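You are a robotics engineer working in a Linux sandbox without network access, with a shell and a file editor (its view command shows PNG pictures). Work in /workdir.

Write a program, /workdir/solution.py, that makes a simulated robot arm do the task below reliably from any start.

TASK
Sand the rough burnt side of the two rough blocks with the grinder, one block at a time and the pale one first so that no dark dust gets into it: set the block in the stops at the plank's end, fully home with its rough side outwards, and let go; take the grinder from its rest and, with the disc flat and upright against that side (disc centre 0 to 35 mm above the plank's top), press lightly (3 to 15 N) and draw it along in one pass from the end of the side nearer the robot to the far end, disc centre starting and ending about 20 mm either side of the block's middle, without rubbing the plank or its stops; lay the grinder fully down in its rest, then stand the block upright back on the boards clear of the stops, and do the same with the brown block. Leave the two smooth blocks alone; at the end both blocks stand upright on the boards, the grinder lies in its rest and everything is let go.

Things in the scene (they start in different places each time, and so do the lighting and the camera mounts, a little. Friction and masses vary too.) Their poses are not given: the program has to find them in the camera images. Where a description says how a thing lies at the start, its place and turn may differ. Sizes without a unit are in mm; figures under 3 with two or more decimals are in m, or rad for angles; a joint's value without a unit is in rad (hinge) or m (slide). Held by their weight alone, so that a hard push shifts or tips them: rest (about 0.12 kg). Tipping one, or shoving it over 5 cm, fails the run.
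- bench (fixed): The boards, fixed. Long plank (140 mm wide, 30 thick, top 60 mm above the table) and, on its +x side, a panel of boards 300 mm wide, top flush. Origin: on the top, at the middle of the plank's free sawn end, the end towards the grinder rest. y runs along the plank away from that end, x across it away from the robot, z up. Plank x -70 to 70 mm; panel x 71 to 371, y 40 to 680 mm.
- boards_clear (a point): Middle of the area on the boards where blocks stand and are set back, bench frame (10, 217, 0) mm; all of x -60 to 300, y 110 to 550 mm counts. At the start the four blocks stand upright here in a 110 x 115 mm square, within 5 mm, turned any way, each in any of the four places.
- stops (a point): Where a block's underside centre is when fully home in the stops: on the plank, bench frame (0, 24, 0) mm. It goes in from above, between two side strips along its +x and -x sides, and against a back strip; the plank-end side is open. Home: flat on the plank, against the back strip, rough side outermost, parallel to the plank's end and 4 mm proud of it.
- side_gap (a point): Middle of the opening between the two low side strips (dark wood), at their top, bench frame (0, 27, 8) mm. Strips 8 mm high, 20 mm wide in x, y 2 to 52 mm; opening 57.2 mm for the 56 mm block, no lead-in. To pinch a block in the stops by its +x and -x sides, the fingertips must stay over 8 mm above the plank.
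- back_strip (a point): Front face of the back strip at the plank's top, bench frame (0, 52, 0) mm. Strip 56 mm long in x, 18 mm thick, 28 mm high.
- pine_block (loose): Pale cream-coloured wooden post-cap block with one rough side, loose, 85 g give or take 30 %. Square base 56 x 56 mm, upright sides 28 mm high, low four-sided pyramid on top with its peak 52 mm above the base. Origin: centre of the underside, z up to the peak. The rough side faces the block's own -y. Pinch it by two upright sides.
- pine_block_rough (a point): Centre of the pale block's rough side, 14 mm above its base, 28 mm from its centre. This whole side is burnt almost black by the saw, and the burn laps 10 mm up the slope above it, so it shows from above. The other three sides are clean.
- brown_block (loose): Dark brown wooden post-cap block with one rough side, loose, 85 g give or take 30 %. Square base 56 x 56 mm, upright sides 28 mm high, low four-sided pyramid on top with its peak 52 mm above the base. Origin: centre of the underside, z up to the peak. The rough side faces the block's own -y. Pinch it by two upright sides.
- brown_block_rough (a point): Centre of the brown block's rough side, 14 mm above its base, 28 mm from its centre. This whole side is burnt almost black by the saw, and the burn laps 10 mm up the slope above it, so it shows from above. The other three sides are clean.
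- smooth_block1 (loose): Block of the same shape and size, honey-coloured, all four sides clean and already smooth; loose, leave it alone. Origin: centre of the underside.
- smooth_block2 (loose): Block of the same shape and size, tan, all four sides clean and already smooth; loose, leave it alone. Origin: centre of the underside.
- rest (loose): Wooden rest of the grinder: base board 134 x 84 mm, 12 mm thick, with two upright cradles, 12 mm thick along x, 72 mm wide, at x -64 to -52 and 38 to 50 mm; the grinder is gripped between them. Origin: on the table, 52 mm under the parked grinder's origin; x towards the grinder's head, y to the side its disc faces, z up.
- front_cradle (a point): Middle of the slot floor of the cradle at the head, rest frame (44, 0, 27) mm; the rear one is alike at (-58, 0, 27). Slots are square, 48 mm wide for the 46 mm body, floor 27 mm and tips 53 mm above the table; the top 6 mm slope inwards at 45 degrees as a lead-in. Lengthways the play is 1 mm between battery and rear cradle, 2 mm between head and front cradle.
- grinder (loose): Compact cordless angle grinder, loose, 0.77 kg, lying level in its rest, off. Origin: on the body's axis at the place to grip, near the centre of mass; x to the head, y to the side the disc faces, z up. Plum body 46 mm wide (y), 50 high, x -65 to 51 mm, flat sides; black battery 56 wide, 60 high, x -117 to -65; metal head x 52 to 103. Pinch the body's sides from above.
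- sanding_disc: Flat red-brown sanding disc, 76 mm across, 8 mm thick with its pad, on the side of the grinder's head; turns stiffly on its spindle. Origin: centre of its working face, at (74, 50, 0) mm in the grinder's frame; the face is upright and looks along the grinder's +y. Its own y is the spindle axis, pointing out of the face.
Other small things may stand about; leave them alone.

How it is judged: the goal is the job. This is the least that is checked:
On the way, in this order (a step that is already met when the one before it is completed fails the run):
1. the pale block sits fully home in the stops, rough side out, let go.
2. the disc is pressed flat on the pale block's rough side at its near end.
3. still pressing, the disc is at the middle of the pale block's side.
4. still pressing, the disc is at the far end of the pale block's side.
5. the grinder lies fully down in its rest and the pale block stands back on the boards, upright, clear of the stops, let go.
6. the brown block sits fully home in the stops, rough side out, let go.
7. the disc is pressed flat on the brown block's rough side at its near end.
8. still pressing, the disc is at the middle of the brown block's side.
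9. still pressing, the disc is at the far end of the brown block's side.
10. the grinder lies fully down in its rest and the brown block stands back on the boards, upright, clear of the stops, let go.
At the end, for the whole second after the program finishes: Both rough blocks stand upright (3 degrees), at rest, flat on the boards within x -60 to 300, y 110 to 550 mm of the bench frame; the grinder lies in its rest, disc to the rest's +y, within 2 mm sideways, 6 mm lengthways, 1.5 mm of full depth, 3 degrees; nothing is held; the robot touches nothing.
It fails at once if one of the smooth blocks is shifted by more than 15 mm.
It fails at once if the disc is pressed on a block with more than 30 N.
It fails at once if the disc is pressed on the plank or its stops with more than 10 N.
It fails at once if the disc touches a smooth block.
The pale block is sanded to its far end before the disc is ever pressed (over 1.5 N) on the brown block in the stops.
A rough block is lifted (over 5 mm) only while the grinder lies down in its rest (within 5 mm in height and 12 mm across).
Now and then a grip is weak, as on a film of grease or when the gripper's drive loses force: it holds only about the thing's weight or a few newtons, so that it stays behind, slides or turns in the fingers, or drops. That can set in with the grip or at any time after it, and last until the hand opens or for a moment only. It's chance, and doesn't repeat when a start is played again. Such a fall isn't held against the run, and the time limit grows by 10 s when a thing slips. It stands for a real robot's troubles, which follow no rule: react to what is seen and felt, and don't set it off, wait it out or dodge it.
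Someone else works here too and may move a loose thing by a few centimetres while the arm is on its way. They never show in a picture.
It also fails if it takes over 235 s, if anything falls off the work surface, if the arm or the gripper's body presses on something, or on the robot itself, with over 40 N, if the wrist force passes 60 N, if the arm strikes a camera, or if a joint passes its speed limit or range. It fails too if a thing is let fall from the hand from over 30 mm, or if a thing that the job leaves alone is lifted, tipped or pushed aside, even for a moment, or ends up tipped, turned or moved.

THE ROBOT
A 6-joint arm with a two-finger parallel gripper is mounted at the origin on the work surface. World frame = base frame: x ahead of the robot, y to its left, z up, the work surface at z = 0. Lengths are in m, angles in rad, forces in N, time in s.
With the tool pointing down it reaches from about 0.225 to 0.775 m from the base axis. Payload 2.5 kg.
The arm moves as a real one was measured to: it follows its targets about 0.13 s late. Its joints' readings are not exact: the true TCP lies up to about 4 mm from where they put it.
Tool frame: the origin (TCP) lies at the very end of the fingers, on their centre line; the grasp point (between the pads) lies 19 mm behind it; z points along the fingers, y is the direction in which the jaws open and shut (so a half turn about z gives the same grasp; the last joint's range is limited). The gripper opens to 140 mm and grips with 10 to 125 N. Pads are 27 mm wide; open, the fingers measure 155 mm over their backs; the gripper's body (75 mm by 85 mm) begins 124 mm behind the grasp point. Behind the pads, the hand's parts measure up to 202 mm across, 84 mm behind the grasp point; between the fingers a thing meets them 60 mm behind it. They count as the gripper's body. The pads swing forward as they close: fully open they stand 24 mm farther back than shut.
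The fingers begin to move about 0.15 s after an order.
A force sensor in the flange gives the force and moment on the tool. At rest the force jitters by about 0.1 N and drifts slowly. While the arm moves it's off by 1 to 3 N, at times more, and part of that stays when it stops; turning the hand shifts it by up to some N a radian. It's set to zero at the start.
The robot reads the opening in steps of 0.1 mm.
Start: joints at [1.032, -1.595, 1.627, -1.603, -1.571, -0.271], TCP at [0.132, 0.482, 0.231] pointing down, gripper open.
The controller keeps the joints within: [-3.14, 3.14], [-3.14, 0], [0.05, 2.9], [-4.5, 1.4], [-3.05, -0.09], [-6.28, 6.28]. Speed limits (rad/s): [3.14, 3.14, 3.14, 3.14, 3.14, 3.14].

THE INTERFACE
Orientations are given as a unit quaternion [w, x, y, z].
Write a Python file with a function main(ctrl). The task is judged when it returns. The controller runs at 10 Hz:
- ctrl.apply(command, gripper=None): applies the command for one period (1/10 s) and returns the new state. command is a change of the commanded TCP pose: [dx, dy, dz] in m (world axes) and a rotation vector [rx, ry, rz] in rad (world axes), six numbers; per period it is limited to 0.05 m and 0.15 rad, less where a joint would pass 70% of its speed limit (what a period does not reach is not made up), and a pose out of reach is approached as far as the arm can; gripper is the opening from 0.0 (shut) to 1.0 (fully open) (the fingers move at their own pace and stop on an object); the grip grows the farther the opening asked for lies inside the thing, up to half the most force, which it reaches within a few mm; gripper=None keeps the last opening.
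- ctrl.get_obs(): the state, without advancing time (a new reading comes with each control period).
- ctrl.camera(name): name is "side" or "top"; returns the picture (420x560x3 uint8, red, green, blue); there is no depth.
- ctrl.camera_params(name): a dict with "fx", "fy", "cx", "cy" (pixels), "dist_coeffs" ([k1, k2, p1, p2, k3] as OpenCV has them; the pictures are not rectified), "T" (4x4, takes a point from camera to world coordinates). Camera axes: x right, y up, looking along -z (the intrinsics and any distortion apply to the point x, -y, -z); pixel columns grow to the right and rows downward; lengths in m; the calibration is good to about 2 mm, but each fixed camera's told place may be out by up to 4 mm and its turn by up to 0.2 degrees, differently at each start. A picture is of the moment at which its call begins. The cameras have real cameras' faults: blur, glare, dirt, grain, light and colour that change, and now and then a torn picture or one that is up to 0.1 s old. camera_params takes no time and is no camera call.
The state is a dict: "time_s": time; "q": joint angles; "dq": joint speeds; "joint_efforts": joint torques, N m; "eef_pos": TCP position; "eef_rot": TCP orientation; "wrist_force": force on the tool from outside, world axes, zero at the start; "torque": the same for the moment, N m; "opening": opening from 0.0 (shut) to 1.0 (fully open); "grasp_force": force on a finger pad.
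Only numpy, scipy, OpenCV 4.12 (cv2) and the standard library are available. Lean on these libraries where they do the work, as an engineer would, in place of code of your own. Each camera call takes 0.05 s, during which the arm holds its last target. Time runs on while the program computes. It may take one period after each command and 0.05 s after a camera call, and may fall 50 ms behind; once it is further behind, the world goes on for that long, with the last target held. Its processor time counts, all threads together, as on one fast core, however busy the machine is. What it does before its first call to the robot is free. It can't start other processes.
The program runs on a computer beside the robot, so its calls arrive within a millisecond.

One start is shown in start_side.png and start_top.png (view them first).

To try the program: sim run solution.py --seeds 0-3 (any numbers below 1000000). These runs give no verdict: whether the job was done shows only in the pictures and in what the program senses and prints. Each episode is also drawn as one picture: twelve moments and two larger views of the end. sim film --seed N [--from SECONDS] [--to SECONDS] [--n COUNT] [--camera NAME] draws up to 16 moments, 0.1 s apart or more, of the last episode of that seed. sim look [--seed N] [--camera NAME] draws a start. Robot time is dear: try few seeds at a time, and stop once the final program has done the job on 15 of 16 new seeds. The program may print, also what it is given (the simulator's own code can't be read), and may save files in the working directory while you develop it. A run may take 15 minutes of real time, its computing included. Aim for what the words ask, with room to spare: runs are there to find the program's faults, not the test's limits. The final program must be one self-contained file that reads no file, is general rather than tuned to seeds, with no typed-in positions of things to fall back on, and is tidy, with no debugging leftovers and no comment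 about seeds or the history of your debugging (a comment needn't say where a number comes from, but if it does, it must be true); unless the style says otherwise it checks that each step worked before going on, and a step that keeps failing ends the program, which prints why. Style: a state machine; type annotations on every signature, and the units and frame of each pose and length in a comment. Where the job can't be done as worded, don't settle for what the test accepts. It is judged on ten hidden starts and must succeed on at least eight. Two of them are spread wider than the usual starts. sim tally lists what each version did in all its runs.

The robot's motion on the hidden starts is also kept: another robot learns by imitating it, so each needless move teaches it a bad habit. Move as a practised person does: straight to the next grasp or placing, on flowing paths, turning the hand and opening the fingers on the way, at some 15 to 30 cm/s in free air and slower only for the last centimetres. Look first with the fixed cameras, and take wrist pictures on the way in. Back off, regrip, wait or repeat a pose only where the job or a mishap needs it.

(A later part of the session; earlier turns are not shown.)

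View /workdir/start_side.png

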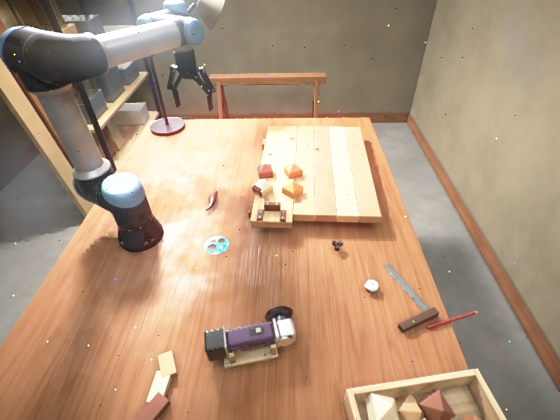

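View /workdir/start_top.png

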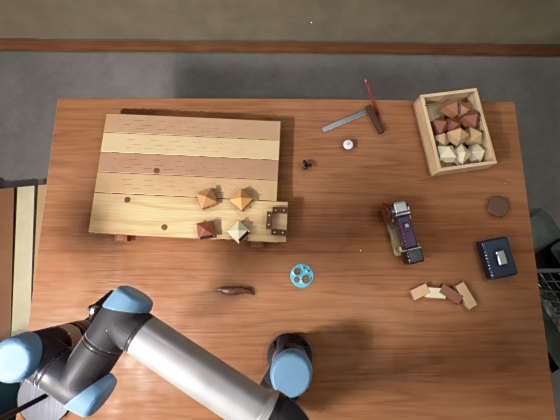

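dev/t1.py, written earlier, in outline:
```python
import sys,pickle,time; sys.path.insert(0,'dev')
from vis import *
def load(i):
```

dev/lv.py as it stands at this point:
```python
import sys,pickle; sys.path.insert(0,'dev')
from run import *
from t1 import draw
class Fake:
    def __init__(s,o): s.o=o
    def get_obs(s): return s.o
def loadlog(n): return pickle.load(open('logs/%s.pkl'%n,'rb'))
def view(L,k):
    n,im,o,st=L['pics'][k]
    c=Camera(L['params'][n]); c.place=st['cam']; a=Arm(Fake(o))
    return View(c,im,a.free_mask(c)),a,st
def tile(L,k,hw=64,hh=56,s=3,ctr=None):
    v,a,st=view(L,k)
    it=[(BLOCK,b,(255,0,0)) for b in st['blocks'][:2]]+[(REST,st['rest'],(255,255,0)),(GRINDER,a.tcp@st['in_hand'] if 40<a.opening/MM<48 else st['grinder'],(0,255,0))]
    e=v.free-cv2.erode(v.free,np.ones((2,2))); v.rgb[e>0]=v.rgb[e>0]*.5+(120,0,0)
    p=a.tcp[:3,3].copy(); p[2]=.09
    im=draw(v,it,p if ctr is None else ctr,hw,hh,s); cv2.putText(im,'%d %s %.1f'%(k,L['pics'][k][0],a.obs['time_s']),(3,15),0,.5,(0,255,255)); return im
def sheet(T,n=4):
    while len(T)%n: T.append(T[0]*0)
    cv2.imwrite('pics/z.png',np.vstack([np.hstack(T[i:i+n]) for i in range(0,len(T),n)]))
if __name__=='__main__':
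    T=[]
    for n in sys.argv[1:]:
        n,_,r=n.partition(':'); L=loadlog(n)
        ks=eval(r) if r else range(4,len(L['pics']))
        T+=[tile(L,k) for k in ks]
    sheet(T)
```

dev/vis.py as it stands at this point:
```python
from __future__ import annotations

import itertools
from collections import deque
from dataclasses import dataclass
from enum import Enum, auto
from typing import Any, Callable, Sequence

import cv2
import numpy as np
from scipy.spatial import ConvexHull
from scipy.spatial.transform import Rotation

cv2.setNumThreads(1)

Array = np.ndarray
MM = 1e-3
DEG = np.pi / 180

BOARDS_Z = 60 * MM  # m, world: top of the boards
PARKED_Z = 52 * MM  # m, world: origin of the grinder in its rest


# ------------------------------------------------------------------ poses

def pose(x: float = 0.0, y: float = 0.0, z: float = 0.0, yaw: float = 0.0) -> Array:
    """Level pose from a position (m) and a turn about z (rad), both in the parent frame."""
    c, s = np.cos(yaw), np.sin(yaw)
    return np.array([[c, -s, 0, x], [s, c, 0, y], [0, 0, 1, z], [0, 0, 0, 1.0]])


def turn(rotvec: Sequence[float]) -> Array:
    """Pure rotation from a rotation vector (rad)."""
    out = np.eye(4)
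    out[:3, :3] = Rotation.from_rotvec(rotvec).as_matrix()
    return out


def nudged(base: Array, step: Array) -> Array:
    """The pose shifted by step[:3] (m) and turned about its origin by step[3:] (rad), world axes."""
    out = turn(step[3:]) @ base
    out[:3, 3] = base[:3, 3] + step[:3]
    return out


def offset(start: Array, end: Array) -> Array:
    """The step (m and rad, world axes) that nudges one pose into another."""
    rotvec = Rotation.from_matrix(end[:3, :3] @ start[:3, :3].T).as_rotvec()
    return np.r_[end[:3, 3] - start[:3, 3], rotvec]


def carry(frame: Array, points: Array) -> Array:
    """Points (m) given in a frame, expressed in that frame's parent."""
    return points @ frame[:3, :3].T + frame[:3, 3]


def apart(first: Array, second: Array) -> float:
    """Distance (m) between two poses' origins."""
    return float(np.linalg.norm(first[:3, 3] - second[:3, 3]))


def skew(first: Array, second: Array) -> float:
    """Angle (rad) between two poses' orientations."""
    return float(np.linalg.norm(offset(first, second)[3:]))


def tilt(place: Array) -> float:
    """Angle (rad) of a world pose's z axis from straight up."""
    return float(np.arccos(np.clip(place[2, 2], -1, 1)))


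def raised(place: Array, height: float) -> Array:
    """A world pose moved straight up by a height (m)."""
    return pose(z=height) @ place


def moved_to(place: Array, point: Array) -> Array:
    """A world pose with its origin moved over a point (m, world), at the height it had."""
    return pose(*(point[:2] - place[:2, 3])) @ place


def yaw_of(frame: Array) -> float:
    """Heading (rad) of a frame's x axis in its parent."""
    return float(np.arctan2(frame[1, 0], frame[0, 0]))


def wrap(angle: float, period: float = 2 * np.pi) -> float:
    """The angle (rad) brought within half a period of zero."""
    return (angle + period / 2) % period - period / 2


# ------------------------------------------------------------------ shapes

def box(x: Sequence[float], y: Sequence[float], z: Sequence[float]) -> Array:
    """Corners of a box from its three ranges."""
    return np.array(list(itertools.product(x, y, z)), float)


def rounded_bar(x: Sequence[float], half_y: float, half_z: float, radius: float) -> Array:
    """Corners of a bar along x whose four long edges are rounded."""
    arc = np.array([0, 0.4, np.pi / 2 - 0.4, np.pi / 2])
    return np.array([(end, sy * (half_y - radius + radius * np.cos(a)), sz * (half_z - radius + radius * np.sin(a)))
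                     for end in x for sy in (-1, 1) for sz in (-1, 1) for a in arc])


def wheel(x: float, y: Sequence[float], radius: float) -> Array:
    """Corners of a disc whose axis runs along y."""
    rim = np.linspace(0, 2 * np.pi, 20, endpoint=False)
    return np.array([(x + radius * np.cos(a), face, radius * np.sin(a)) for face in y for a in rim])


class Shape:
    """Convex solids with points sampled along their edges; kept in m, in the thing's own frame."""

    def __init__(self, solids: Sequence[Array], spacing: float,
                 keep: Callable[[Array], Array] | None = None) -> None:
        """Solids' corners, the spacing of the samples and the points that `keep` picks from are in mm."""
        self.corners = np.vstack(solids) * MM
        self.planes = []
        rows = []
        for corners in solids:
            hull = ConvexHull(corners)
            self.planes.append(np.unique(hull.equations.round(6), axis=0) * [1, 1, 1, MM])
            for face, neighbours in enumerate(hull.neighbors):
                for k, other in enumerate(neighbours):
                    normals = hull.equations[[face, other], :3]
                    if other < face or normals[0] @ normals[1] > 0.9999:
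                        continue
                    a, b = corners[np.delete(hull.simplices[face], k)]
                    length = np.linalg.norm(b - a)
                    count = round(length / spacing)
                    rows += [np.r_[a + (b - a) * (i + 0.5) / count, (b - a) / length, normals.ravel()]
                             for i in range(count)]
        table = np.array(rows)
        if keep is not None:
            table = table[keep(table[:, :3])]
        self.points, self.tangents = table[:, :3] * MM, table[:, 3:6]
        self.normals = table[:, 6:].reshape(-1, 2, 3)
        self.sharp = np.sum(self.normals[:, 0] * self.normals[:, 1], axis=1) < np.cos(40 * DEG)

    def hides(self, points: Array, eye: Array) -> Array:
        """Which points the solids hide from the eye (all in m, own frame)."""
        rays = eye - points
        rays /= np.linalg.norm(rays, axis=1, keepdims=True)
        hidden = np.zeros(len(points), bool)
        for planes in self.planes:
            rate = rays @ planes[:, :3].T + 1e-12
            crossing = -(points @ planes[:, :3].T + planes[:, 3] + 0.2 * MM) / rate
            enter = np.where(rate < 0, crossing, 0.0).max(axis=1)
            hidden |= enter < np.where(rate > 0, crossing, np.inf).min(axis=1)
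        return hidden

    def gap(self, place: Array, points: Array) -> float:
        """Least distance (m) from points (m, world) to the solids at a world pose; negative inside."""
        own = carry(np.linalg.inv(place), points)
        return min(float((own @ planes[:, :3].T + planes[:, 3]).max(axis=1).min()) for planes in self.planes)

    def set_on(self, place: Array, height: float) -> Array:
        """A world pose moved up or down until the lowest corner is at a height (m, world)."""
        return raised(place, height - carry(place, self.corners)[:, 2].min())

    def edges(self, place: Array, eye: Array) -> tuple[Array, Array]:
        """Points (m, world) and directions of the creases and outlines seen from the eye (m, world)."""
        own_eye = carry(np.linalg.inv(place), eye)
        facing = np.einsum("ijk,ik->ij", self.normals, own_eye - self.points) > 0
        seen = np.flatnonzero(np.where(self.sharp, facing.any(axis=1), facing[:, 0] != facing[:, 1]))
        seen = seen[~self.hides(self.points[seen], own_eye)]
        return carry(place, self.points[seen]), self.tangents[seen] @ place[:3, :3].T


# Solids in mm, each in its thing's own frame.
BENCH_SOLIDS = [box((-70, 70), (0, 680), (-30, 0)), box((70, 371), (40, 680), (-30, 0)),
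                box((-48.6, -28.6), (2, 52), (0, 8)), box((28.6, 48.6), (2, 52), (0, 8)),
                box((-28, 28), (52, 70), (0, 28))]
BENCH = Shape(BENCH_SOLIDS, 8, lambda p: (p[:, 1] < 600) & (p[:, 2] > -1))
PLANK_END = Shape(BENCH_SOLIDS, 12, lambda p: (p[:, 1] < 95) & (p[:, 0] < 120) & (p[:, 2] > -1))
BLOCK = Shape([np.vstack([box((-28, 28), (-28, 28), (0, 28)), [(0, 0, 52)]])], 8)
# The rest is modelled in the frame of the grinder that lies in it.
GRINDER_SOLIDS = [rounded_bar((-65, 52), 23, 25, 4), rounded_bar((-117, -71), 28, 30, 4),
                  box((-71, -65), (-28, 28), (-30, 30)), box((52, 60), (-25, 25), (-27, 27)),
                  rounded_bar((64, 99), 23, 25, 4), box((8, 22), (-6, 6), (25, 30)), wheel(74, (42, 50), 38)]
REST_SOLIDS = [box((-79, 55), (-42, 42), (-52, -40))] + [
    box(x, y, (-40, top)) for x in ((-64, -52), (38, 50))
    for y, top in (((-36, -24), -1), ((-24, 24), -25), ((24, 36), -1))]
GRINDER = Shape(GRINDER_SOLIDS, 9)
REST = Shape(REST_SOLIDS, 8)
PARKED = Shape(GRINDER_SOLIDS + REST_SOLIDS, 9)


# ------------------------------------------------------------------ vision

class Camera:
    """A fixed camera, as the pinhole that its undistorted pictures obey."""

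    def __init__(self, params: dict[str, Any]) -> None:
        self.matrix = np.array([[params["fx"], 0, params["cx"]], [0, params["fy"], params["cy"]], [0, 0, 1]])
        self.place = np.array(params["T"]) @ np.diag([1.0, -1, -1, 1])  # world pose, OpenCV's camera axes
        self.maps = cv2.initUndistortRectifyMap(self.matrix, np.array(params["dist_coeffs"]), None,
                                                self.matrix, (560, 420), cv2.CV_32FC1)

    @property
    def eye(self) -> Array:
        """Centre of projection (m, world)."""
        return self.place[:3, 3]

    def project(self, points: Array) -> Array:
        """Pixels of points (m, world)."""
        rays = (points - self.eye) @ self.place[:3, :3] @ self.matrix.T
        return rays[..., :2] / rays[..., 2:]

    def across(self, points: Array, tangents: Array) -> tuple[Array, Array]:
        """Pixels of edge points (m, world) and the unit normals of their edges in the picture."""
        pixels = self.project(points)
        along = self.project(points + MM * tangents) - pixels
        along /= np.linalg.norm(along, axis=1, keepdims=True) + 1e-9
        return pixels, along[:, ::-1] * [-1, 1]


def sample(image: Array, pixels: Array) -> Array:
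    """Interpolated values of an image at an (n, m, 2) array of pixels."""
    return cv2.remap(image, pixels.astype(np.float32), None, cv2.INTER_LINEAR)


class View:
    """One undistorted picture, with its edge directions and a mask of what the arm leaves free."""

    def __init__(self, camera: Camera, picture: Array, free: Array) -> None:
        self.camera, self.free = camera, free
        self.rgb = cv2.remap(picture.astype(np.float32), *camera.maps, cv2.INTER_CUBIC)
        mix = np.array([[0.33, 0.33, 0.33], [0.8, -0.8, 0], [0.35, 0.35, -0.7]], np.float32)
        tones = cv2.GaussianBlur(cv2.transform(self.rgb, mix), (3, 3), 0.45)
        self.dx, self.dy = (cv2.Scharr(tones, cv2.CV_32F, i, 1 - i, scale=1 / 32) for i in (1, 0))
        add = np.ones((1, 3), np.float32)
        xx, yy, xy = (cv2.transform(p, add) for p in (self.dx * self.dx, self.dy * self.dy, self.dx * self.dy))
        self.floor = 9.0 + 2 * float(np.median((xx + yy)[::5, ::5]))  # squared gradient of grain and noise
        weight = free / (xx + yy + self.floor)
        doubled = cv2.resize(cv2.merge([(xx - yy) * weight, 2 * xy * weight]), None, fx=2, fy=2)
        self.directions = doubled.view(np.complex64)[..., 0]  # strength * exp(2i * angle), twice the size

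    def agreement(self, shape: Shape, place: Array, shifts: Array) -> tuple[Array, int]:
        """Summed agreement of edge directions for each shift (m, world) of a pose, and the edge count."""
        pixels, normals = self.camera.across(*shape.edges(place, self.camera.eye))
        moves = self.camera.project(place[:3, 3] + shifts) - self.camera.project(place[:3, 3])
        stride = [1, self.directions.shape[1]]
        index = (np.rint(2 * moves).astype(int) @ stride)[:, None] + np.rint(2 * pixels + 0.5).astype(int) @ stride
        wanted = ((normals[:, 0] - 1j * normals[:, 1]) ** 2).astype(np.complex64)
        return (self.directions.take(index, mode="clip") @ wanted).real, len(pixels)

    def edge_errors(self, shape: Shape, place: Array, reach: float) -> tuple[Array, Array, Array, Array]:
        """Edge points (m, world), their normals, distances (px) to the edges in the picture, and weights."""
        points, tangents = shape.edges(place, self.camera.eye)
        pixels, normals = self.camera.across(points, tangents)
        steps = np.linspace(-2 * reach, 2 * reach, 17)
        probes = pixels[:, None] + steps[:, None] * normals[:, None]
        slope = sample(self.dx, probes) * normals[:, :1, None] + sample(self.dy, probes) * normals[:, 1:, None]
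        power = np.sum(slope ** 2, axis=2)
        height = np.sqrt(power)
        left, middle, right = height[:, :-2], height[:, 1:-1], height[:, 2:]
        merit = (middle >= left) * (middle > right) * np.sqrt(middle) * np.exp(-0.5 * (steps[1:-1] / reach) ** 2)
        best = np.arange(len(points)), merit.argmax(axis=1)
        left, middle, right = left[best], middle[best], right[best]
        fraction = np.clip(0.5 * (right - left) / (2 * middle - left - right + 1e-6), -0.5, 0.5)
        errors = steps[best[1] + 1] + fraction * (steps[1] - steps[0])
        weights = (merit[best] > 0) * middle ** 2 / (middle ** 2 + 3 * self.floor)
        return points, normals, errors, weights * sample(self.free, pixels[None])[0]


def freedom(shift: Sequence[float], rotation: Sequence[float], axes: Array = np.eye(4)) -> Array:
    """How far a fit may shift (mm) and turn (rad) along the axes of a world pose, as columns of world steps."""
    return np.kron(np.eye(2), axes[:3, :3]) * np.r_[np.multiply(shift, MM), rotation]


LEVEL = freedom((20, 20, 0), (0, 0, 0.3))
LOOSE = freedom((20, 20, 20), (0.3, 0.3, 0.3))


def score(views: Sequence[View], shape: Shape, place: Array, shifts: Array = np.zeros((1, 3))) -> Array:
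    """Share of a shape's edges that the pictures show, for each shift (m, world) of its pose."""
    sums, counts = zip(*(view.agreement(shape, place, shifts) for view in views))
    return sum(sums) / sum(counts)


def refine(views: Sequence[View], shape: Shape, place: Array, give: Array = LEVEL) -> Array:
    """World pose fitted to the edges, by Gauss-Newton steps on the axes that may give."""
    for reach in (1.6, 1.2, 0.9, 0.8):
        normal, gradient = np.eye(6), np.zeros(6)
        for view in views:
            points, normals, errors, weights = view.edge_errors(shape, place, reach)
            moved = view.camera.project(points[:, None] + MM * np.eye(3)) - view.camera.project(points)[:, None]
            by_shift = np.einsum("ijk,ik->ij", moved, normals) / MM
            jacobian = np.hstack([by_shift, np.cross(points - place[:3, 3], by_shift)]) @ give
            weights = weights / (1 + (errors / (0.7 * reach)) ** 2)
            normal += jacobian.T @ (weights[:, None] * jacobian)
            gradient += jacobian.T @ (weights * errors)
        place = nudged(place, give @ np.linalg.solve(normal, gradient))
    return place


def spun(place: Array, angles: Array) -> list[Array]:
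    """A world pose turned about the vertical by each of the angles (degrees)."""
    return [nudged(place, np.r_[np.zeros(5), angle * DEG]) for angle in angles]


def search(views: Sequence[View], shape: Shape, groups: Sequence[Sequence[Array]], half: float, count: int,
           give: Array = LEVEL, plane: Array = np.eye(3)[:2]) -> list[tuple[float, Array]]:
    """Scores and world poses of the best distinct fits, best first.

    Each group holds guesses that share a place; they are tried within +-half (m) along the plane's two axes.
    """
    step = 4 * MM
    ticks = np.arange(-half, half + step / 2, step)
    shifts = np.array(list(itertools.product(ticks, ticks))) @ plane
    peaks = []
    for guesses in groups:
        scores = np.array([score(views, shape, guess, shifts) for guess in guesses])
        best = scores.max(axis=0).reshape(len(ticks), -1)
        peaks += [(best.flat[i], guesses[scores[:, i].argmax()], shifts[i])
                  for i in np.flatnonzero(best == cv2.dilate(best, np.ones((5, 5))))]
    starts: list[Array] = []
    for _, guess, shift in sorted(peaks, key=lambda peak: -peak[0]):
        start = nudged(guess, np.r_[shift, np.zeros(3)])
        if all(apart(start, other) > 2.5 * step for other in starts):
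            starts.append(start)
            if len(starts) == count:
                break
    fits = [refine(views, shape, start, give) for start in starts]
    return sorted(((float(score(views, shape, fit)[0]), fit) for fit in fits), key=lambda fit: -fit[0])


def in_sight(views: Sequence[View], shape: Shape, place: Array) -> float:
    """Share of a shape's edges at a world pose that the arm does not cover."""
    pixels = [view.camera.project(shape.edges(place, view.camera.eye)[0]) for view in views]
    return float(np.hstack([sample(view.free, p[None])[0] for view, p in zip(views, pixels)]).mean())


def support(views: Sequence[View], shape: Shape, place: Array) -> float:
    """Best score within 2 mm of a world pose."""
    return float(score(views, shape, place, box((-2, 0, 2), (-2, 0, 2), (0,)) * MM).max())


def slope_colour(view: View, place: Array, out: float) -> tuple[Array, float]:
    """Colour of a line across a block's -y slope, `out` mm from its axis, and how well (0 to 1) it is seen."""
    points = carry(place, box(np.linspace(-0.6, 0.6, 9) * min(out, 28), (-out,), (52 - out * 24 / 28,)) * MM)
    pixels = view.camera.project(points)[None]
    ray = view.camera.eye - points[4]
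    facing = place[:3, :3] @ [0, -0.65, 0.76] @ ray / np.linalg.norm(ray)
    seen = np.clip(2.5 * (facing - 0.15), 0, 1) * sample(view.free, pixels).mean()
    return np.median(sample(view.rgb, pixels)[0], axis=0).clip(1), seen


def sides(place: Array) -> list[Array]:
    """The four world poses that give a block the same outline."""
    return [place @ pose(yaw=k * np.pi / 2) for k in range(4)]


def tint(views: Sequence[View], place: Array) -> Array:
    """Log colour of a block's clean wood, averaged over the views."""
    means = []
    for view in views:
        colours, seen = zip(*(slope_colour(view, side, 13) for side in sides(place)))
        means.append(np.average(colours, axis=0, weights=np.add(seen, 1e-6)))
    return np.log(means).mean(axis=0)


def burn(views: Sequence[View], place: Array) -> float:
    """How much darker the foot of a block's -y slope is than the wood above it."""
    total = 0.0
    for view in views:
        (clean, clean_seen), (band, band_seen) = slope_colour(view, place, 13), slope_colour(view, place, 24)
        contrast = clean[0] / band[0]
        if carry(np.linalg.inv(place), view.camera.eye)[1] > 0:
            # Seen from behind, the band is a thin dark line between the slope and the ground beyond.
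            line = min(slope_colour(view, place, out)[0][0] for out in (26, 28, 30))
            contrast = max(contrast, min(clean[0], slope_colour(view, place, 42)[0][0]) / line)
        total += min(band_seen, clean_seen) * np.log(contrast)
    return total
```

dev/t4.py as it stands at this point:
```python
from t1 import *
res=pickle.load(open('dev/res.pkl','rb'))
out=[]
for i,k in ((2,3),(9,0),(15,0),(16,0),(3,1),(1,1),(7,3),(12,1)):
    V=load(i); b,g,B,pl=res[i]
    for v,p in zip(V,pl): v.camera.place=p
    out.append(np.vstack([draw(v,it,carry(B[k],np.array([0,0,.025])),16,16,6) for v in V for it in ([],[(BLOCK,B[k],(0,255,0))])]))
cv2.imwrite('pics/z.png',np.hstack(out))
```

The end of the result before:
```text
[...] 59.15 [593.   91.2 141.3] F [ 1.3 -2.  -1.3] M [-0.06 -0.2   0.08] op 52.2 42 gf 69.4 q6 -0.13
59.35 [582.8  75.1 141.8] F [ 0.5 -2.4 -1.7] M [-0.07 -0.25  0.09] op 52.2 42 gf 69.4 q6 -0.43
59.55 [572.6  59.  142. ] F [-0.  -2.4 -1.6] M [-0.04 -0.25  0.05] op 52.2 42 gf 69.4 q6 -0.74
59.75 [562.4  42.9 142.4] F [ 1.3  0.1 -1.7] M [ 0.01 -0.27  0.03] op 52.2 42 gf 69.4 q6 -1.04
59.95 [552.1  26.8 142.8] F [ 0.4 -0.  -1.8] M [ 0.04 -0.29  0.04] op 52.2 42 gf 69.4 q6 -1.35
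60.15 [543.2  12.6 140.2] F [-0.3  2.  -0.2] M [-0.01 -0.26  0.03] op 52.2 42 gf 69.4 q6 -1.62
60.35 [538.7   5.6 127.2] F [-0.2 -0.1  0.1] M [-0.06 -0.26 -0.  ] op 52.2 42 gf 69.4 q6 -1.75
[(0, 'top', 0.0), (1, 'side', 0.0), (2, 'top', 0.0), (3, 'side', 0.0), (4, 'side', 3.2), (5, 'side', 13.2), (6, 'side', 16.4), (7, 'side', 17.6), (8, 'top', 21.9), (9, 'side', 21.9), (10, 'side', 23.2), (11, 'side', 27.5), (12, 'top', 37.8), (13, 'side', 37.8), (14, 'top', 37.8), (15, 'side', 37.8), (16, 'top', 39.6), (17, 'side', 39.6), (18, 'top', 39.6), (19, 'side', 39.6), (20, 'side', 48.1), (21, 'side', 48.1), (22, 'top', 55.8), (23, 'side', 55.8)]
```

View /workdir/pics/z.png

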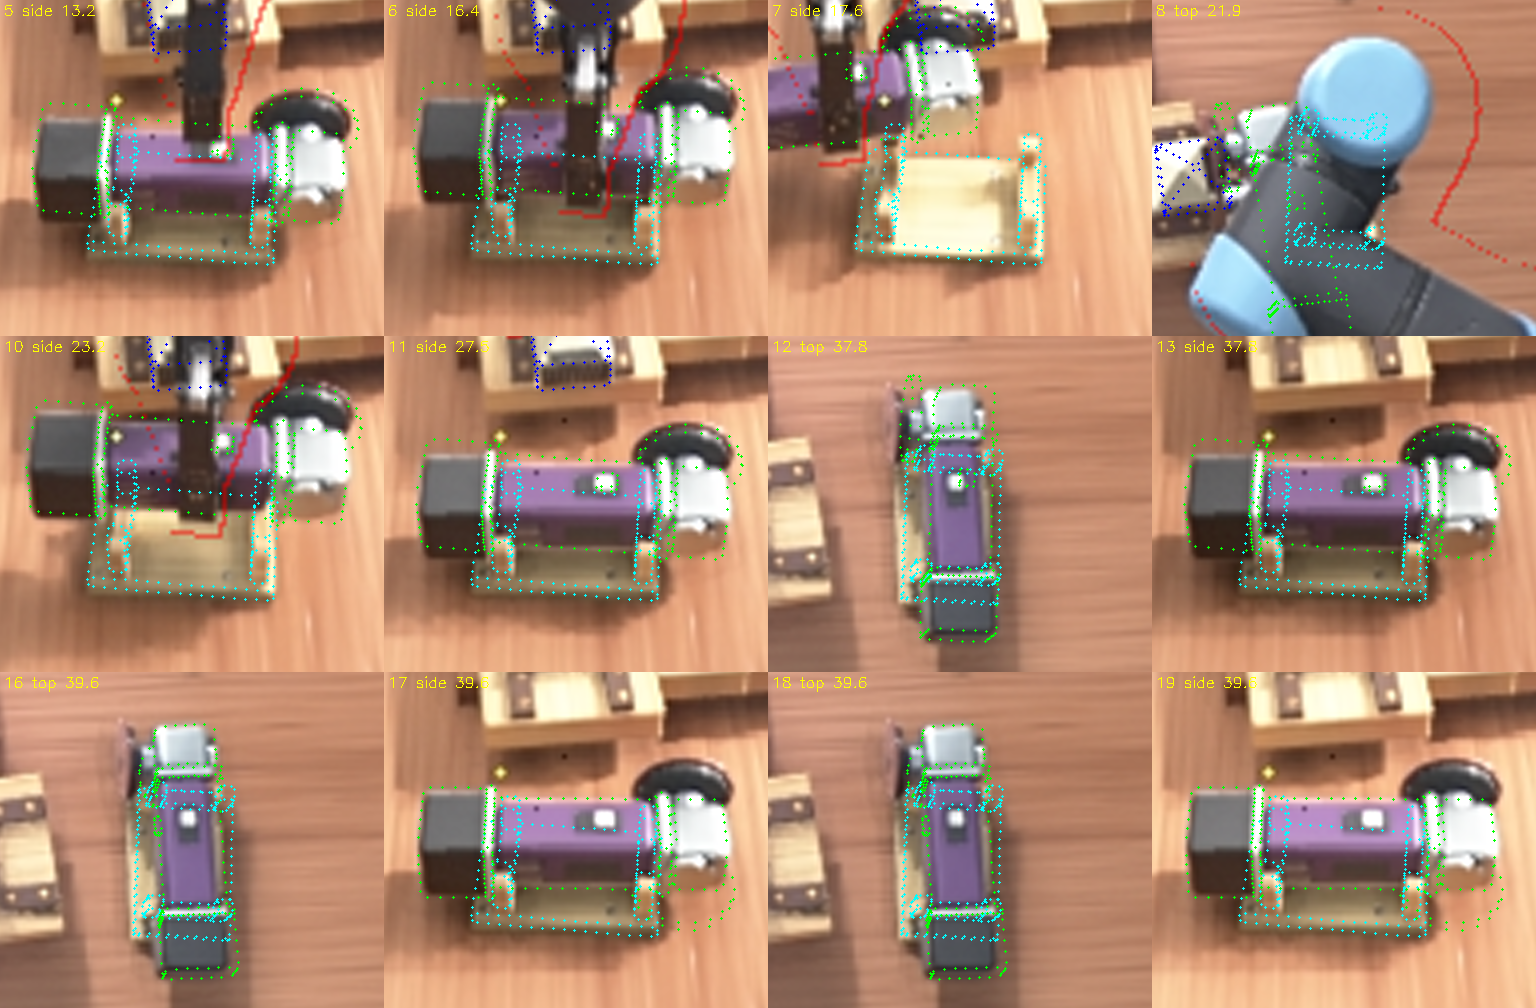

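```bash
cd /workdir; python3 - <<'E'
s=open('dev/vis.py').read()
s=s.replace('''        self.corners = np.vstack(solids) * MM
''','''        self.solids = [corners * MM for corners in solids]
        self.corners = np.vstack(self.solids)
''')
s=s.replace('''    def gap(self''','''    def render(self, place: Array, camera: Camera, corner: Array, size: Array) -> tuple[Array, Array]:
        """Face numbers (0 for none) and depths (m) at a world pose, for a window (px) at twice its resolution."""
        own = np.linalg.inv(place) @ camera.place
        to_rays = (own[:3, :3] @ np.linalg.inv(camera.matrix)).astype(np.float32)
        columns, rows = (corner[i] - 0.25 + np.arange(2 * size[i], dtype=np.float32) / 2 for i in (0, 1))
        faces, depths = np.zeros((len(rows), len(columns)), int), np.full((len(rows), len(columns)), np.inf)
        first = 1
        for corners, planes in zip(self.solids, self.planes):
            outline = 2 * (camera.project(carry(place, corners)) - corner)
            (left, top), (right, bottom) = np.clip([outline.min(axis=0), outline.max(axis=0) + 2], 0, None).astype(int)
            part = slice(top, bottom), slice(left, right)
            slopes, heights = planes[:, :3] @ to_rays, planes[:, :3] @ own[:3, 3] + planes[:, 3]
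            nearness = -(slopes[:, 0, None, None] * columns[part[1]] + slopes[:, 1, None, None] * rows[part[0], None]
                         + slopes[:, 2, None, None]) / heights[:, None, None]  # 1 / depth at which a ray meets a plane
            front = np.flatnonzero(heights > 0)
            enter = nearness[front].min(axis=0)
            hit = (enter > nearness[heights <= 0].max(axis=0)) & (enter * depths[part] > 1)
            depths[part][hit] = 1 / enter[hit]
            faces[part][hit] = first + front[nearness[front].argmin(axis=0)[hit]]
            first += len(planes)
        return faces, depths

    def gap(self''')
s=s.replace('''def freedom(''','''    def colour_errors(self, shape: Shape, place: Array, focus: Array) -> tuple[Array, Array, Array]:
        """How the picture differs from a rendering at a world pose, each face in the colour that suits it best.

        Only the window around the focus points (m, world) is compared. Returns, for each pixel and channel, the
        difference, its derivative by a world step of the pose, and a weight.
        """
        outline = self.camera.project(focus)
        corner = np.clip(outline.min(axis=0) - 6, 0, [550, 410]).astype(int)
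        size = np.clip(outline.max(axis=0) + 7, corner + 8, [560, 420]).astype(int) - corner
        window = slice(corner[1], corner[1] + size[1]), slice(corner[0], corner[0] + size[0])
        seen, free = self.rgb[window], self.free[window]
        faces, depths = shape.render(place, self.camera, corner, size)
        numbers = np.unique(faces[faces > 0])
        if not len(numbers):
            return np.zeros(0), np.zeros((0, 6)), np.zeros(0)
        cover = np.dstack([cv2.GaussianBlur(cv2.resize((faces == n).astype(np.float32), size), (5, 5), BLUR)
                           for n in numbers])
        inside = cover.sum(axis=2)
        ground = (cv2.dilate(inside, np.ones((2, 2))) < 0.05) * free
        spread = cv2.GaussianBlur(np.dstack([seen * ground[..., None], ground]), (0, 0), SPREAD)
        behind = (1 - inside[..., None]) * spread[..., :3] / (spread[..., 3:] + 1e-9)
        used = (inside > 0.02) & (free > 0)
        design = cover[used]
        mean = seen[used].mean(axis=0) if used.any() else 0
        colours = np.linalg.solve(design.T @ design + 0.02 * np.eye(len(numbers)),
                                  design.T @ (seen - behind)[used] + 0.02 * mean * np.ones((len(numbers), 1)))
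        drawn = (cover @ colours + behind).astype(np.float32)
        slope = np.stack([cv2.Sobel(drawn, -1, i, 1 - i, scale=1 / 8)[used] for i in (1, 0)], axis=2)
        pixels = np.argwhere(used)[:, ::-1] + corner
        depth = cv2.erode(np.minimum(depths[::2, ::2], 9.0), np.ones((3, 3)))[used]
        depth[depth > 8] = np.median(depth)
        rays = np.c_[pixels, np.ones(len(pixels))] @ np.linalg.inv(self.camera.matrix).T
        points = carry(self.camera.place, rays * depth[:, None])
        by_shift = -slope @ self.camera.motion(points)
        jacobian = np.concatenate([by_shift, np.cross((points - place[:3, 3])[:, None], by_shift)], axis=2)
        errors = (seen - drawn)[used]
        sizes = np.sum(errors ** 2, axis=1)
        noise = ROB * np.median(sizes) + 20 if len(sizes) else 1.0
        return errors.ravel(), jacobian.reshape(-1, 6), np.repeat(1 / (noise + sizes), 3)


BLUR, SPREAD, ROB = 0.7, 2.0, 3


def polish(views, shape, place, give=None, focus=None, rounds=6):
    give = LEVEL if give is None else give
    for _ in range(rounds):
        normal, gradient = np.eye(6), np.zeros(6)
        for view in views:
            errors, jacobian, weights = view.colour_errors(shape, place, carry(place, shape.corners if focus is None else focus))
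            jacobian = jacobian @ give
            normal += jacobian.T @ (weights[:, None] * jacobian)
            gradient += jacobian.T @ (weights * errors)
        place = nudged(place, GAIN * give @ np.linalg.solve(normal, gradient))
    return place


GAIN = 1.5


def freedom(''').replace("[0]\n\n\n    def colour_errors","[0]\n\n    def colour_errors")
s=s.replace('''    def across(self''','''    def motion(self, points: Array) -> Array:
        """Derivatives (px/m) of the pixels of points (m, world) by their world coordinates, as (n, 2, 3)."""
        return (self.project(points[:, None] + MM * np.eye(3)) - self.project(points)[:, None]).swapaxes(1, 2) / MM

    def across(self''')
open('dev/vis.py','w').write(s)
E
cat > dev/t6.py <<'E'
from t1 import *
import vis
np.set_printoptions(linewidth=220,suppress=True)
res=pickle.load(open('dev/res.pkl','rb'))
def off(a,b): return offset(a,b)/[MM,MM,MM,DEG,DEG,DEG]
FOC=box((-70,150),(0,75),(-30,28))*MM
R={k:[] for k in ('b_e','b_p','g_e','g_p','k_e','k_p','gl_e','gl_p','conv','gshift','bshift')}
for i in range(24):
    V=load(i); b,g,B,pl=res[i]
    t=time.process_time()
    for m,f in (('e',lambda v,s,p,gv=LEVEL:refine(v,s,refine(v,s,p,gv),gv)),('p',lambda v,s,p,gv=LEVEL:polish(v,s,p,gv))):
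        V=load(i)
        fits=[refine([v],BENCH,b) for v in V]
        if m=='p':
            f2=[polish([v],BENCH,x,freedom((20,20,0),(0,0,0)),FOC) for v,x in zip(V,fits)]; R['bshift'].append(np.r_[off(fits[0],f2[0])[:2],off(fits[1],f2[1])[:2]]); fits=f2
        R['b_'+m].append(off(*fits)[[0,1,5]]); mid=nudged(fits[0],offset(*fits)/2)
        for v,x in zip(V,fits): v.camera.place=pose(*offset(x,mid)[:3])@v.camera.place
        g2=f(V,PARKED,g); R['g_'+m].append(off(*[f([v],PARKED,g2) for v in V])[[0,1,5]])
        R['gl_'+m].append(off(g2,f(V,GRINDER,g2,LOOSE)))
        if m=='p':
            R['conv'].append(off(g2,f(V,PARKED,g2@pose(.003,.003,0,4*DEG)))[[0,1,5]]); R['gshift'].append(off(g,g2)[[0,1,5]])
        for k in B:
            k2=f(V,BLOCK,k); R['k_'+m].append(off(*[f([v],BLOCK,k2) for v in V])[[0,1,5]])
for k,v in R.items():
    v=np.array(v); print(k,'mean',v.mean(0).round(2),'sd',v.std(0).round(2),'max',np.abs(v).max(0).round(1))
print(np.round(R['b_e'][1],1),np.round(R['b_p'][1],1),R['gshift'][1])
t=time.process_time();polish(V,PARKED,g);print(time.process_time()-t)
t=time.process_time();polish(V,BLOCK,k);print(time.process_time()-t)
E
export OMP_NUM_THREADS=1 OPENBLAS_NUM_THREADS=1; python3 dev/t6.py
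```

```text
b_e mean [-0.47 -1.28  0.02] sd [3.26 4.28 0.19] max [ 7.4 12.1  0.3]
b_p mean [-1.09 -1.98  0.02] sd [3.59 4.3  0.19] max [ 8.6 11.9  0.3]
g_e mean [ 0.58 -0.69  0.01] sd [1.12 1.46 0.47] max [3.2 3.4 1. ]
g_p mean [1.54 0.89 0.04] sd [1.27 1.4  0.37] max [5.  3.2 1. ]
k_e mean [-0.76 -0.24 -0.24] sd [1.3  2.16 2.31] max [4.6 9.  5.9]
k_p mean [-0.44 -0.86  0.47] sd [1.39 2.76 2.14] max [ 4.2 12.6  5.3]
gl_e mean [ 0.11 -0.18 -1.02 -0.73 -0.2   0.03] sd [0.26 0.66 1.76 1.78 0.79 0.34] max [0.7 1.9 4.2 5.3 1.7 1.3]
gl_p mean [ 0.12 -0.26  0.23 -0.34 -0.27 -0.07] sd [0.26 0.75 1.2  1.14 0.55 0.35] max [0.6 2.  2.4 3.3 1.7 0.9]
conv mean [0.14 1.75 1.21] sd [0.4  0.6  0.36] max [1.1 2.6 1.9]
gshift mean [ 0.63 -0.62  0.41] sd [1.34 1.13 0.83] max [5.8 2.4 1.7]
bshift mean [ 1.13 -0.18  0.5  -0.88] sd [0.91 0.51 0.8  0.48] max [2.7 1.4 1.9 1.9]
[  3.5 -12.1  -0.2] [  3.4 -11.9  -0.2] [-0.34385051 -0.27300983  1.73197063]
0.1507621290000003
Traceback (most recent call last):
  File "/workdir/dev/t6.py", line 28, in <module>
    t=time.process_time();polish(V,BLOCK,k);print(time.process_time()-t)
                          ~~~~~~^^^^^^^^^^^
  File "/workdir/dev/vis.py", line 343, in polish
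    errors, jacobian, weights = view.colour_errors(shape, place, carry(place, shape.corners if focus is None else focus))
                                                                 ~~~~~^^^^^^^^^^^^^^^^^^^^^^^^^^^^^^^^^^^^^^^^^^^^^^^^^^
  File "/workdir/dev/vis.py", line 54, in carry
    return points @ frame[:3, :3].T + frame[:3, 3]
                    ~~~~~^^^^^^^^
TypeError: string indices must be integers, not 'tuple'
```

```bash
cd /workdir; cat > dev/t7.py <<'E'
from t1 import *
res=pickle.load(open('dev/res.pkl','rb'))
out=[]
for i in (1,19):
    V=load(i); b,g,B,pl=res[i]
    fits=[refine([v],BENCH,refine([v],BENCH,b)) for v in V]; mid=nudged(fits[0],offset(*fits)/2)
    for v,x in zip(V,fits): v.camera.place=pose(*offset(x,mid)[:3])@v.camera.place
    Bt=[polish(V[:1],BLOCK,k) for k in B]; gt=polish(V[:1],PARKED,g,rounds=20)
    it=[(BENCH,mid,(0,160,0)),(PARKED,gt,(0,255,0))]+[(BLOCK,k,(255,0,0)) for k in Bt]
    out.append(np.hstack([draw(V[0],it,carry(mid,np.array([.0,.07,0])),90,60,5),draw(V[1],it,carry(mid,np.array([0,.02,0])),60,60,5)]))
cv2.imwrite('pics/z.png',np.vstack(out))
E
python3 dev/t7.py
```

View /workdir/pics/z.png

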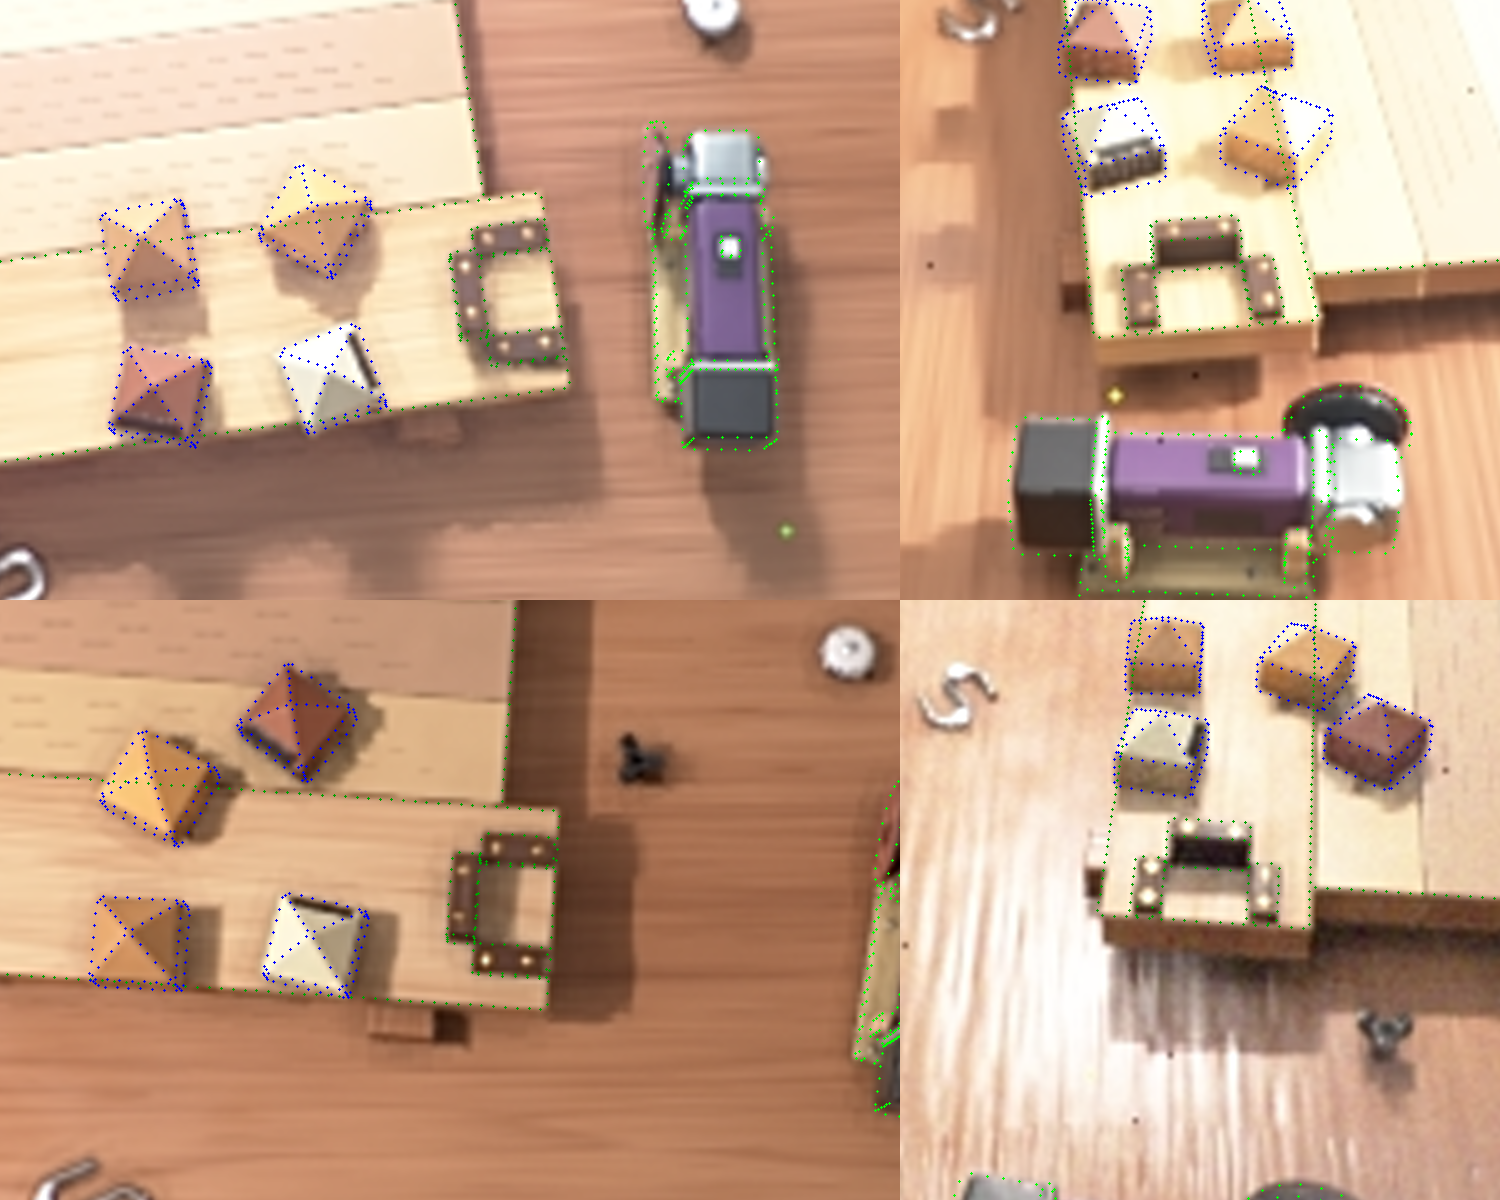

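```bash
cd /workdir; python3 - <<'E'
s=open('dev/vis.py').read()
s=s.replace('''        errors = (seen - drawn)[used]
''','''        flat = jacobian.reshape(len(design), -1)  # less the part that a change of colours would explain as well
        jacobian = flat - design @ np.linalg.solve(design.T @ design + 0.02 * np.eye(len(numbers)), design.T @ flat)
        errors = (seen - drawn)[used]
''')
s=s.replace('''BLOCK = Shape([np.vstack([box((-28, 28), (-28, 28), (0, 28)), [(0, 0, 52)]])], 8)
''','''BLOCK_SOLID = np.vstack([box((-28, 28), (-28, 28), (0, 28)), [(0, 0, 52)]])
BURN_SOLID = np.vstack([box((-22, 22), (-28.2, -20.4), (1, 28.2)), box((-20.4, 20.4), (-20.4,), (34.8,))])
BLOCK = Shape([BLOCK_SOLID], 8)
ROUGH_BLOCK = Shape([BLOCK_SOLID, BURN_SOLID], 8)
''')
open('dev/vis.py','w').write(s)
E
cat > dev/t6.py <<'E'
from t1 import *
import vis
np.set_printoptions(linewidth=220,suppress=True)
res=pickle.load(open('dev/res.pkl','rb'))
def off(a,b): return offset(a,b)/[MM,MM,MM,DEG,DEG,DEG]
vis.GAIN,vis.BLUR,vis.SPREAD,vis.ROB=eval(sys.argv[1])
from collections import defaultdict
R=defaultdict(list)
rng=np.random.default_rng(0)
def ms(v,s,p,gv=LEVEL):
    c=[refine(v,s,refine(v,s,q,gv),gv) for q in spun(p,(-4,0,4))]
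    return max(c,key=lambda q:score(v,s,q)[0])
for i in range(24):
    V=load(i); b,g,B,pl=res[i]
    fits=[refine([v],BENCH,refine([v],BENCH,refine([v],BENCH,b))) for v in V]; mid=nudged(fits[0],offset(*fits)/2)
    for v,x in zip(V,fits): v.camera.place=pose(*offset(x,mid)[:3])@v.camera.place
    C=np.array([tint(V,p) for p in B]); ks=[max(sides(B[j]),key=lambda q:burn(V,q)) for j in ((C@[-1,1,1]).argmax(),(C@[1,-2,0]).argmax())]
    for m,f in (('e',ms),('p',lambda v,s,p,gv=LEVEL:polish(v,s,p,gv,rounds=8)))[int(sys.argv[2]):]:
        g2=f(V,PARKED,g); R['g_'+m].append(off(*[f([v],PARKED,g2) for v in V])[[0,1,5]])
        R['gloose_'+m].append(off(g2,f(V,GRINDER,g2@pose(.002,.002,-.003)@turn((.1,.04,.04)),LOOSE)))
        R['gconv_'+m].append(off(g2,f(V,PARKED,g2@pose(.003,.003,0,4*DEG)))[[0,1,5]])
        for k in ks:
            k2=f(V,ROUGH_BLOCK,k); R['k_'+m].append(off(*[f([v],ROUGH_BLOCK,k2) for v in V])[[0,1,5]])
            R['kconv_'+m].append(off(k2,f(V,ROUGH_BLOCK,k2@pose(.002,.002,0,5*DEG)))[[0,1,5]]); R['kshift_'+m].append(off(k,k2)[[0,1,5]])
print(sys.argv[1])
for k,v in sorted(R.items()):
    v=np.array(v); print(k,'mean',v.mean(0).round(2),'sd',v.std(0).round(2),'max',np.abs(v).max(0).round(1))
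E
export OMP_NUM_THREADS=1 OPENBLAS_NUM_THREADS=1; python3 dev/t6.py 1.5,.7,2,3 0 > dev/a1 & python3 dev/t6.py 2.2,.7,2,3 1 >dev/a2 & python3 dev/t6.py 2,.55,3,6 1 >dev/a3 & python3 dev/t6.py 2,.7,3,12 1 > dev/a4; wait; cat dev/a?
```

```text
1.5,.7,2,3
g_e mean [ 0.65 -0.51 -0.08] sd [1.13 1.54 0.56] max [3.3 3.4 1.1]
g_p mean [1.28 0.07 0.  ] sd [1.43 1.63 0.32] max [5.5 3.6 0.6]
gconv_e mean [ 0.09  0.32 -0.05] sd [0.18 0.31 0.37] max [0.7 1.2 1.1]
gconv_p mean [0.01 0.01 0.01] sd [0.04 0.04 0.03] max [0.2 0.1 0.1]
gloose_e mean [ 0.27  0.74 -1.63  1.79 -0.29 -0.12] sd [0.42 1.09 1.77 2.51 0.88 0.51] max [1.4 3.4 5.2 8.3 2.1 1.7]
gloose_p mean [ 0.1   1.08 -0.64  1.45 -0.24 -0.13] sd [0.33 1.2  1.6  1.73 0.83 0.31] max [0.9 3.3 4.5 5.9 1.9 0.7]
k_e mean [-0.47 -0.55 -0.3 ] sd [1.21 2.41 2.65] max [2.9 8.8 7.1]
k_p mean [-0.73 -1.91  0.16] sd [1.18 2.97 2.4 ] max [ 4.3 12.6  5.8]
kconv_e mean [-0.02 -0.04  0.2 ] sd [0.19 0.16 0.25] max [1.2 0.9 1. ]
kconv_p mean [0.01 0.   0.05] sd [0.09 0.05 0.16] max [0.5 0.2 0.6]
kshift_e mean [-0.03  0.02  0.36] sd [0.47 0.4  1.08] max [2.1 1.  4.1]
kshift_p mean [-0.05 -0.52  0.47] sd [0.72 0.78 1.59] max [2.2 2.3 4.3]
2.2,.7,2,3
g_p mean [1.23 0.08 0.03] sd [1.47 1.61 0.35] max [5.6 3.5 0.7]
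gconv_p mean [ 0.   -0.01  0.  ] sd [0.03 0.03 0.04] max [0.1 0.1 0.1]
gloose_p mean [ 0.1   1.13 -0.65  1.51 -0.24 -0.11] sd [0.35 1.28 1.71 1.88 0.87 0.31] max [1.  3.8 4.8 7.2 2.  0.7]
k_p mean [-0.77 -2.12  0.23] sd [1.35 3.58 2.54] max [ 4.7 17.3  6.3]
kconv_p mean [ 0.04  0.1  -0.05] sd [0.36 0.28 0.6 ] max [1.3 1.4 2.6]
kshift_p mean [-0.05 -0.52  0.48] sd [0.66 0.79 1.44] max [2.2 2.3 3.7]
2,.55,3,6
g_p mean [1.09 0.03 0.06] sd [1.4  1.58 0.35] max [5.  3.3 0.7]
gconv_p mean [ 0.    0.01 -0.01] sd [0.03 0.02 0.02] max [0.1 0.1 0.1]
gloose_p mean [ 0.06  0.89 -0.3   1.29 -0.13 -0.06] sd [0.35 1.12 1.71 1.49 0.81 0.26] max [0.9 3.3 4.3 5.2 1.8 0.5]
k_p mean [-0.93 -2.4  -0.07] sd [1.39 3.75 3.07] max [ 5.4 16.9  7.2]
kconv_p mean [ 0.    0.02 -0.01] sd [0.28 0.23 0.41] max [1.1 1.  2. ]
kshift_p mean [-0.04 -0.49  0.39] sd [0.64 0.78 1.67] max [2.1 2.3 4.4]
2,.7,3,12
g_p mean [1.29 0.03 0.12] sd [1.55 1.6  0.32] max [5.7 3.3 0.9]
gconv_p mean [0.   0.01 0.03] sd [0.07 0.13 0.09] max [0.2 0.5 0.2]
gloose_p mean [ 0.1   1.22 -0.81  1.58 -0.23 -0.13] sd [0.4  1.22 1.72 1.78 0.91 0.3 ] max [1.4 3.7 5.1 7.5 2.7 0.8]
k_p mean [-0.88 -2.71  0.68] sd [2.09 4.41 3.54] max [11.4 18.3 14.9]
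kconv_p mean [-0.03 -0.14  0.36] sd [0.93 1.21 1.41] max [5.4 6.4 6.2]
kshift_p mean [-0.15 -0.66  0.41] sd [0.71 1.04 1.83] max [2.1 2.7 5.1]
```

```bash
cd /workdir; python3 - <<'E'
import re
s=open('dev/vis.py').read()
def cut(s,a,b):
    i=s.index(a); j=s.index(b,i); return s[:i]+s[j:]
s=cut(s,'    def render(','    def gap(')
s=cut(s,'\n    def colour_errors','def freedom(').replace("[None])[0]\ndef freedom","[None])[0]\n\n\ndef freedom")
s=cut(s,'    def motion(','    def across(')
s=s.replace('''        self.solids = [corners * MM for corners in solids]
        self.corners = np.vstack(self.solids)
''','''        self.corners = np.vstack(solids) * MM
''')
s=s.replace('''def search(''','''def settle(views: Sequence[View], shape: Shape, place: Array, give: Array = LEVEL) -> Array:
    """The best converged world pose from several headings around a rough fit."""
    fits = [refine(views, shape, refine(views, shape, start, give), give) for start in spun(place, (0, -4, 4))]
    return max(fits, key=lambda fit: score(views, shape, fit)[0])


def search(''')
open('dev/vis.py','w').write(s)
E
cat dev/vis.py dev/body.py dev/wrap.py > dev/run.py; cat > dev/t8.py <<'E'
from lv import *
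import glob
from collections import defaultdict
R=defaultdict(list)
for f in glob.glob('logs/*.pkl'):
    L=pickle.load(open(f,'rb'))
    for k in range(4,len(L['pics'])-1):
        if L['pics'][k][0]=='top' and L['pics'][k+1][0]=='side' and L['pics'][k][2]['time_s']>40 and f[5:11] not in('052598',):
            V=[view(L,k)[0],view(L,k+1)[0]]; st=L['pics'][k][3]
            for b in st['blocks'][:2]:
                if skew(b,st['bench'])<.01 and apart(b,st['bench'])>.1 and in_sight(V,BLOCK,b)>.97 and score(V,BLOCK,b)>.25:
                    for sn,sh in (('blk',BLOCK),('rough',ROUGH_BLOCK)):
                        for vn,v in (('top',V[:1]),('side',V[1:]),('both',V)):
                            R[sn,vn].append(off(b,settle(v,sh,b@pose(yaw=.03))))
for k,v in R.items():
    v=np.array(v)[:,[0,1,5]]; print(k,len(v),v.mean(0).round(2),v.std(0).round(2),abs(v).max(0))
E
python3 dev/t8.py
```

```text
('blk', 'top') 28 [ 1.52 -1.75  0.24] [0.52 1.56 1.83] [2.8 5.6 5.6]
('blk', 'side') 28 [ 1.49 -1.09 -0.5 ] [1.62 2.74 2.64] [4.1 6.1 7.4]
('blk', 'both') 28 [ 1.53 -1.66 -0.06] [0.54 1.49 1.25] [2.7 5.1 2.9]
('rough', 'top') 28 [ 1.51 -1.5  -0.11] [0.54 1.69 1.9 ] [3.1 5.7 5.7]
('rough', 'side') 28 [ 1.64 -1.62 -1.04] [1.3  1.87 2.32] [4.4 4.4 5.5]
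('rough', 'both') 28 [ 1.55 -1.55 -0.21] [0.58 1.57 1.42] [2.7 5.3 3.5]
```

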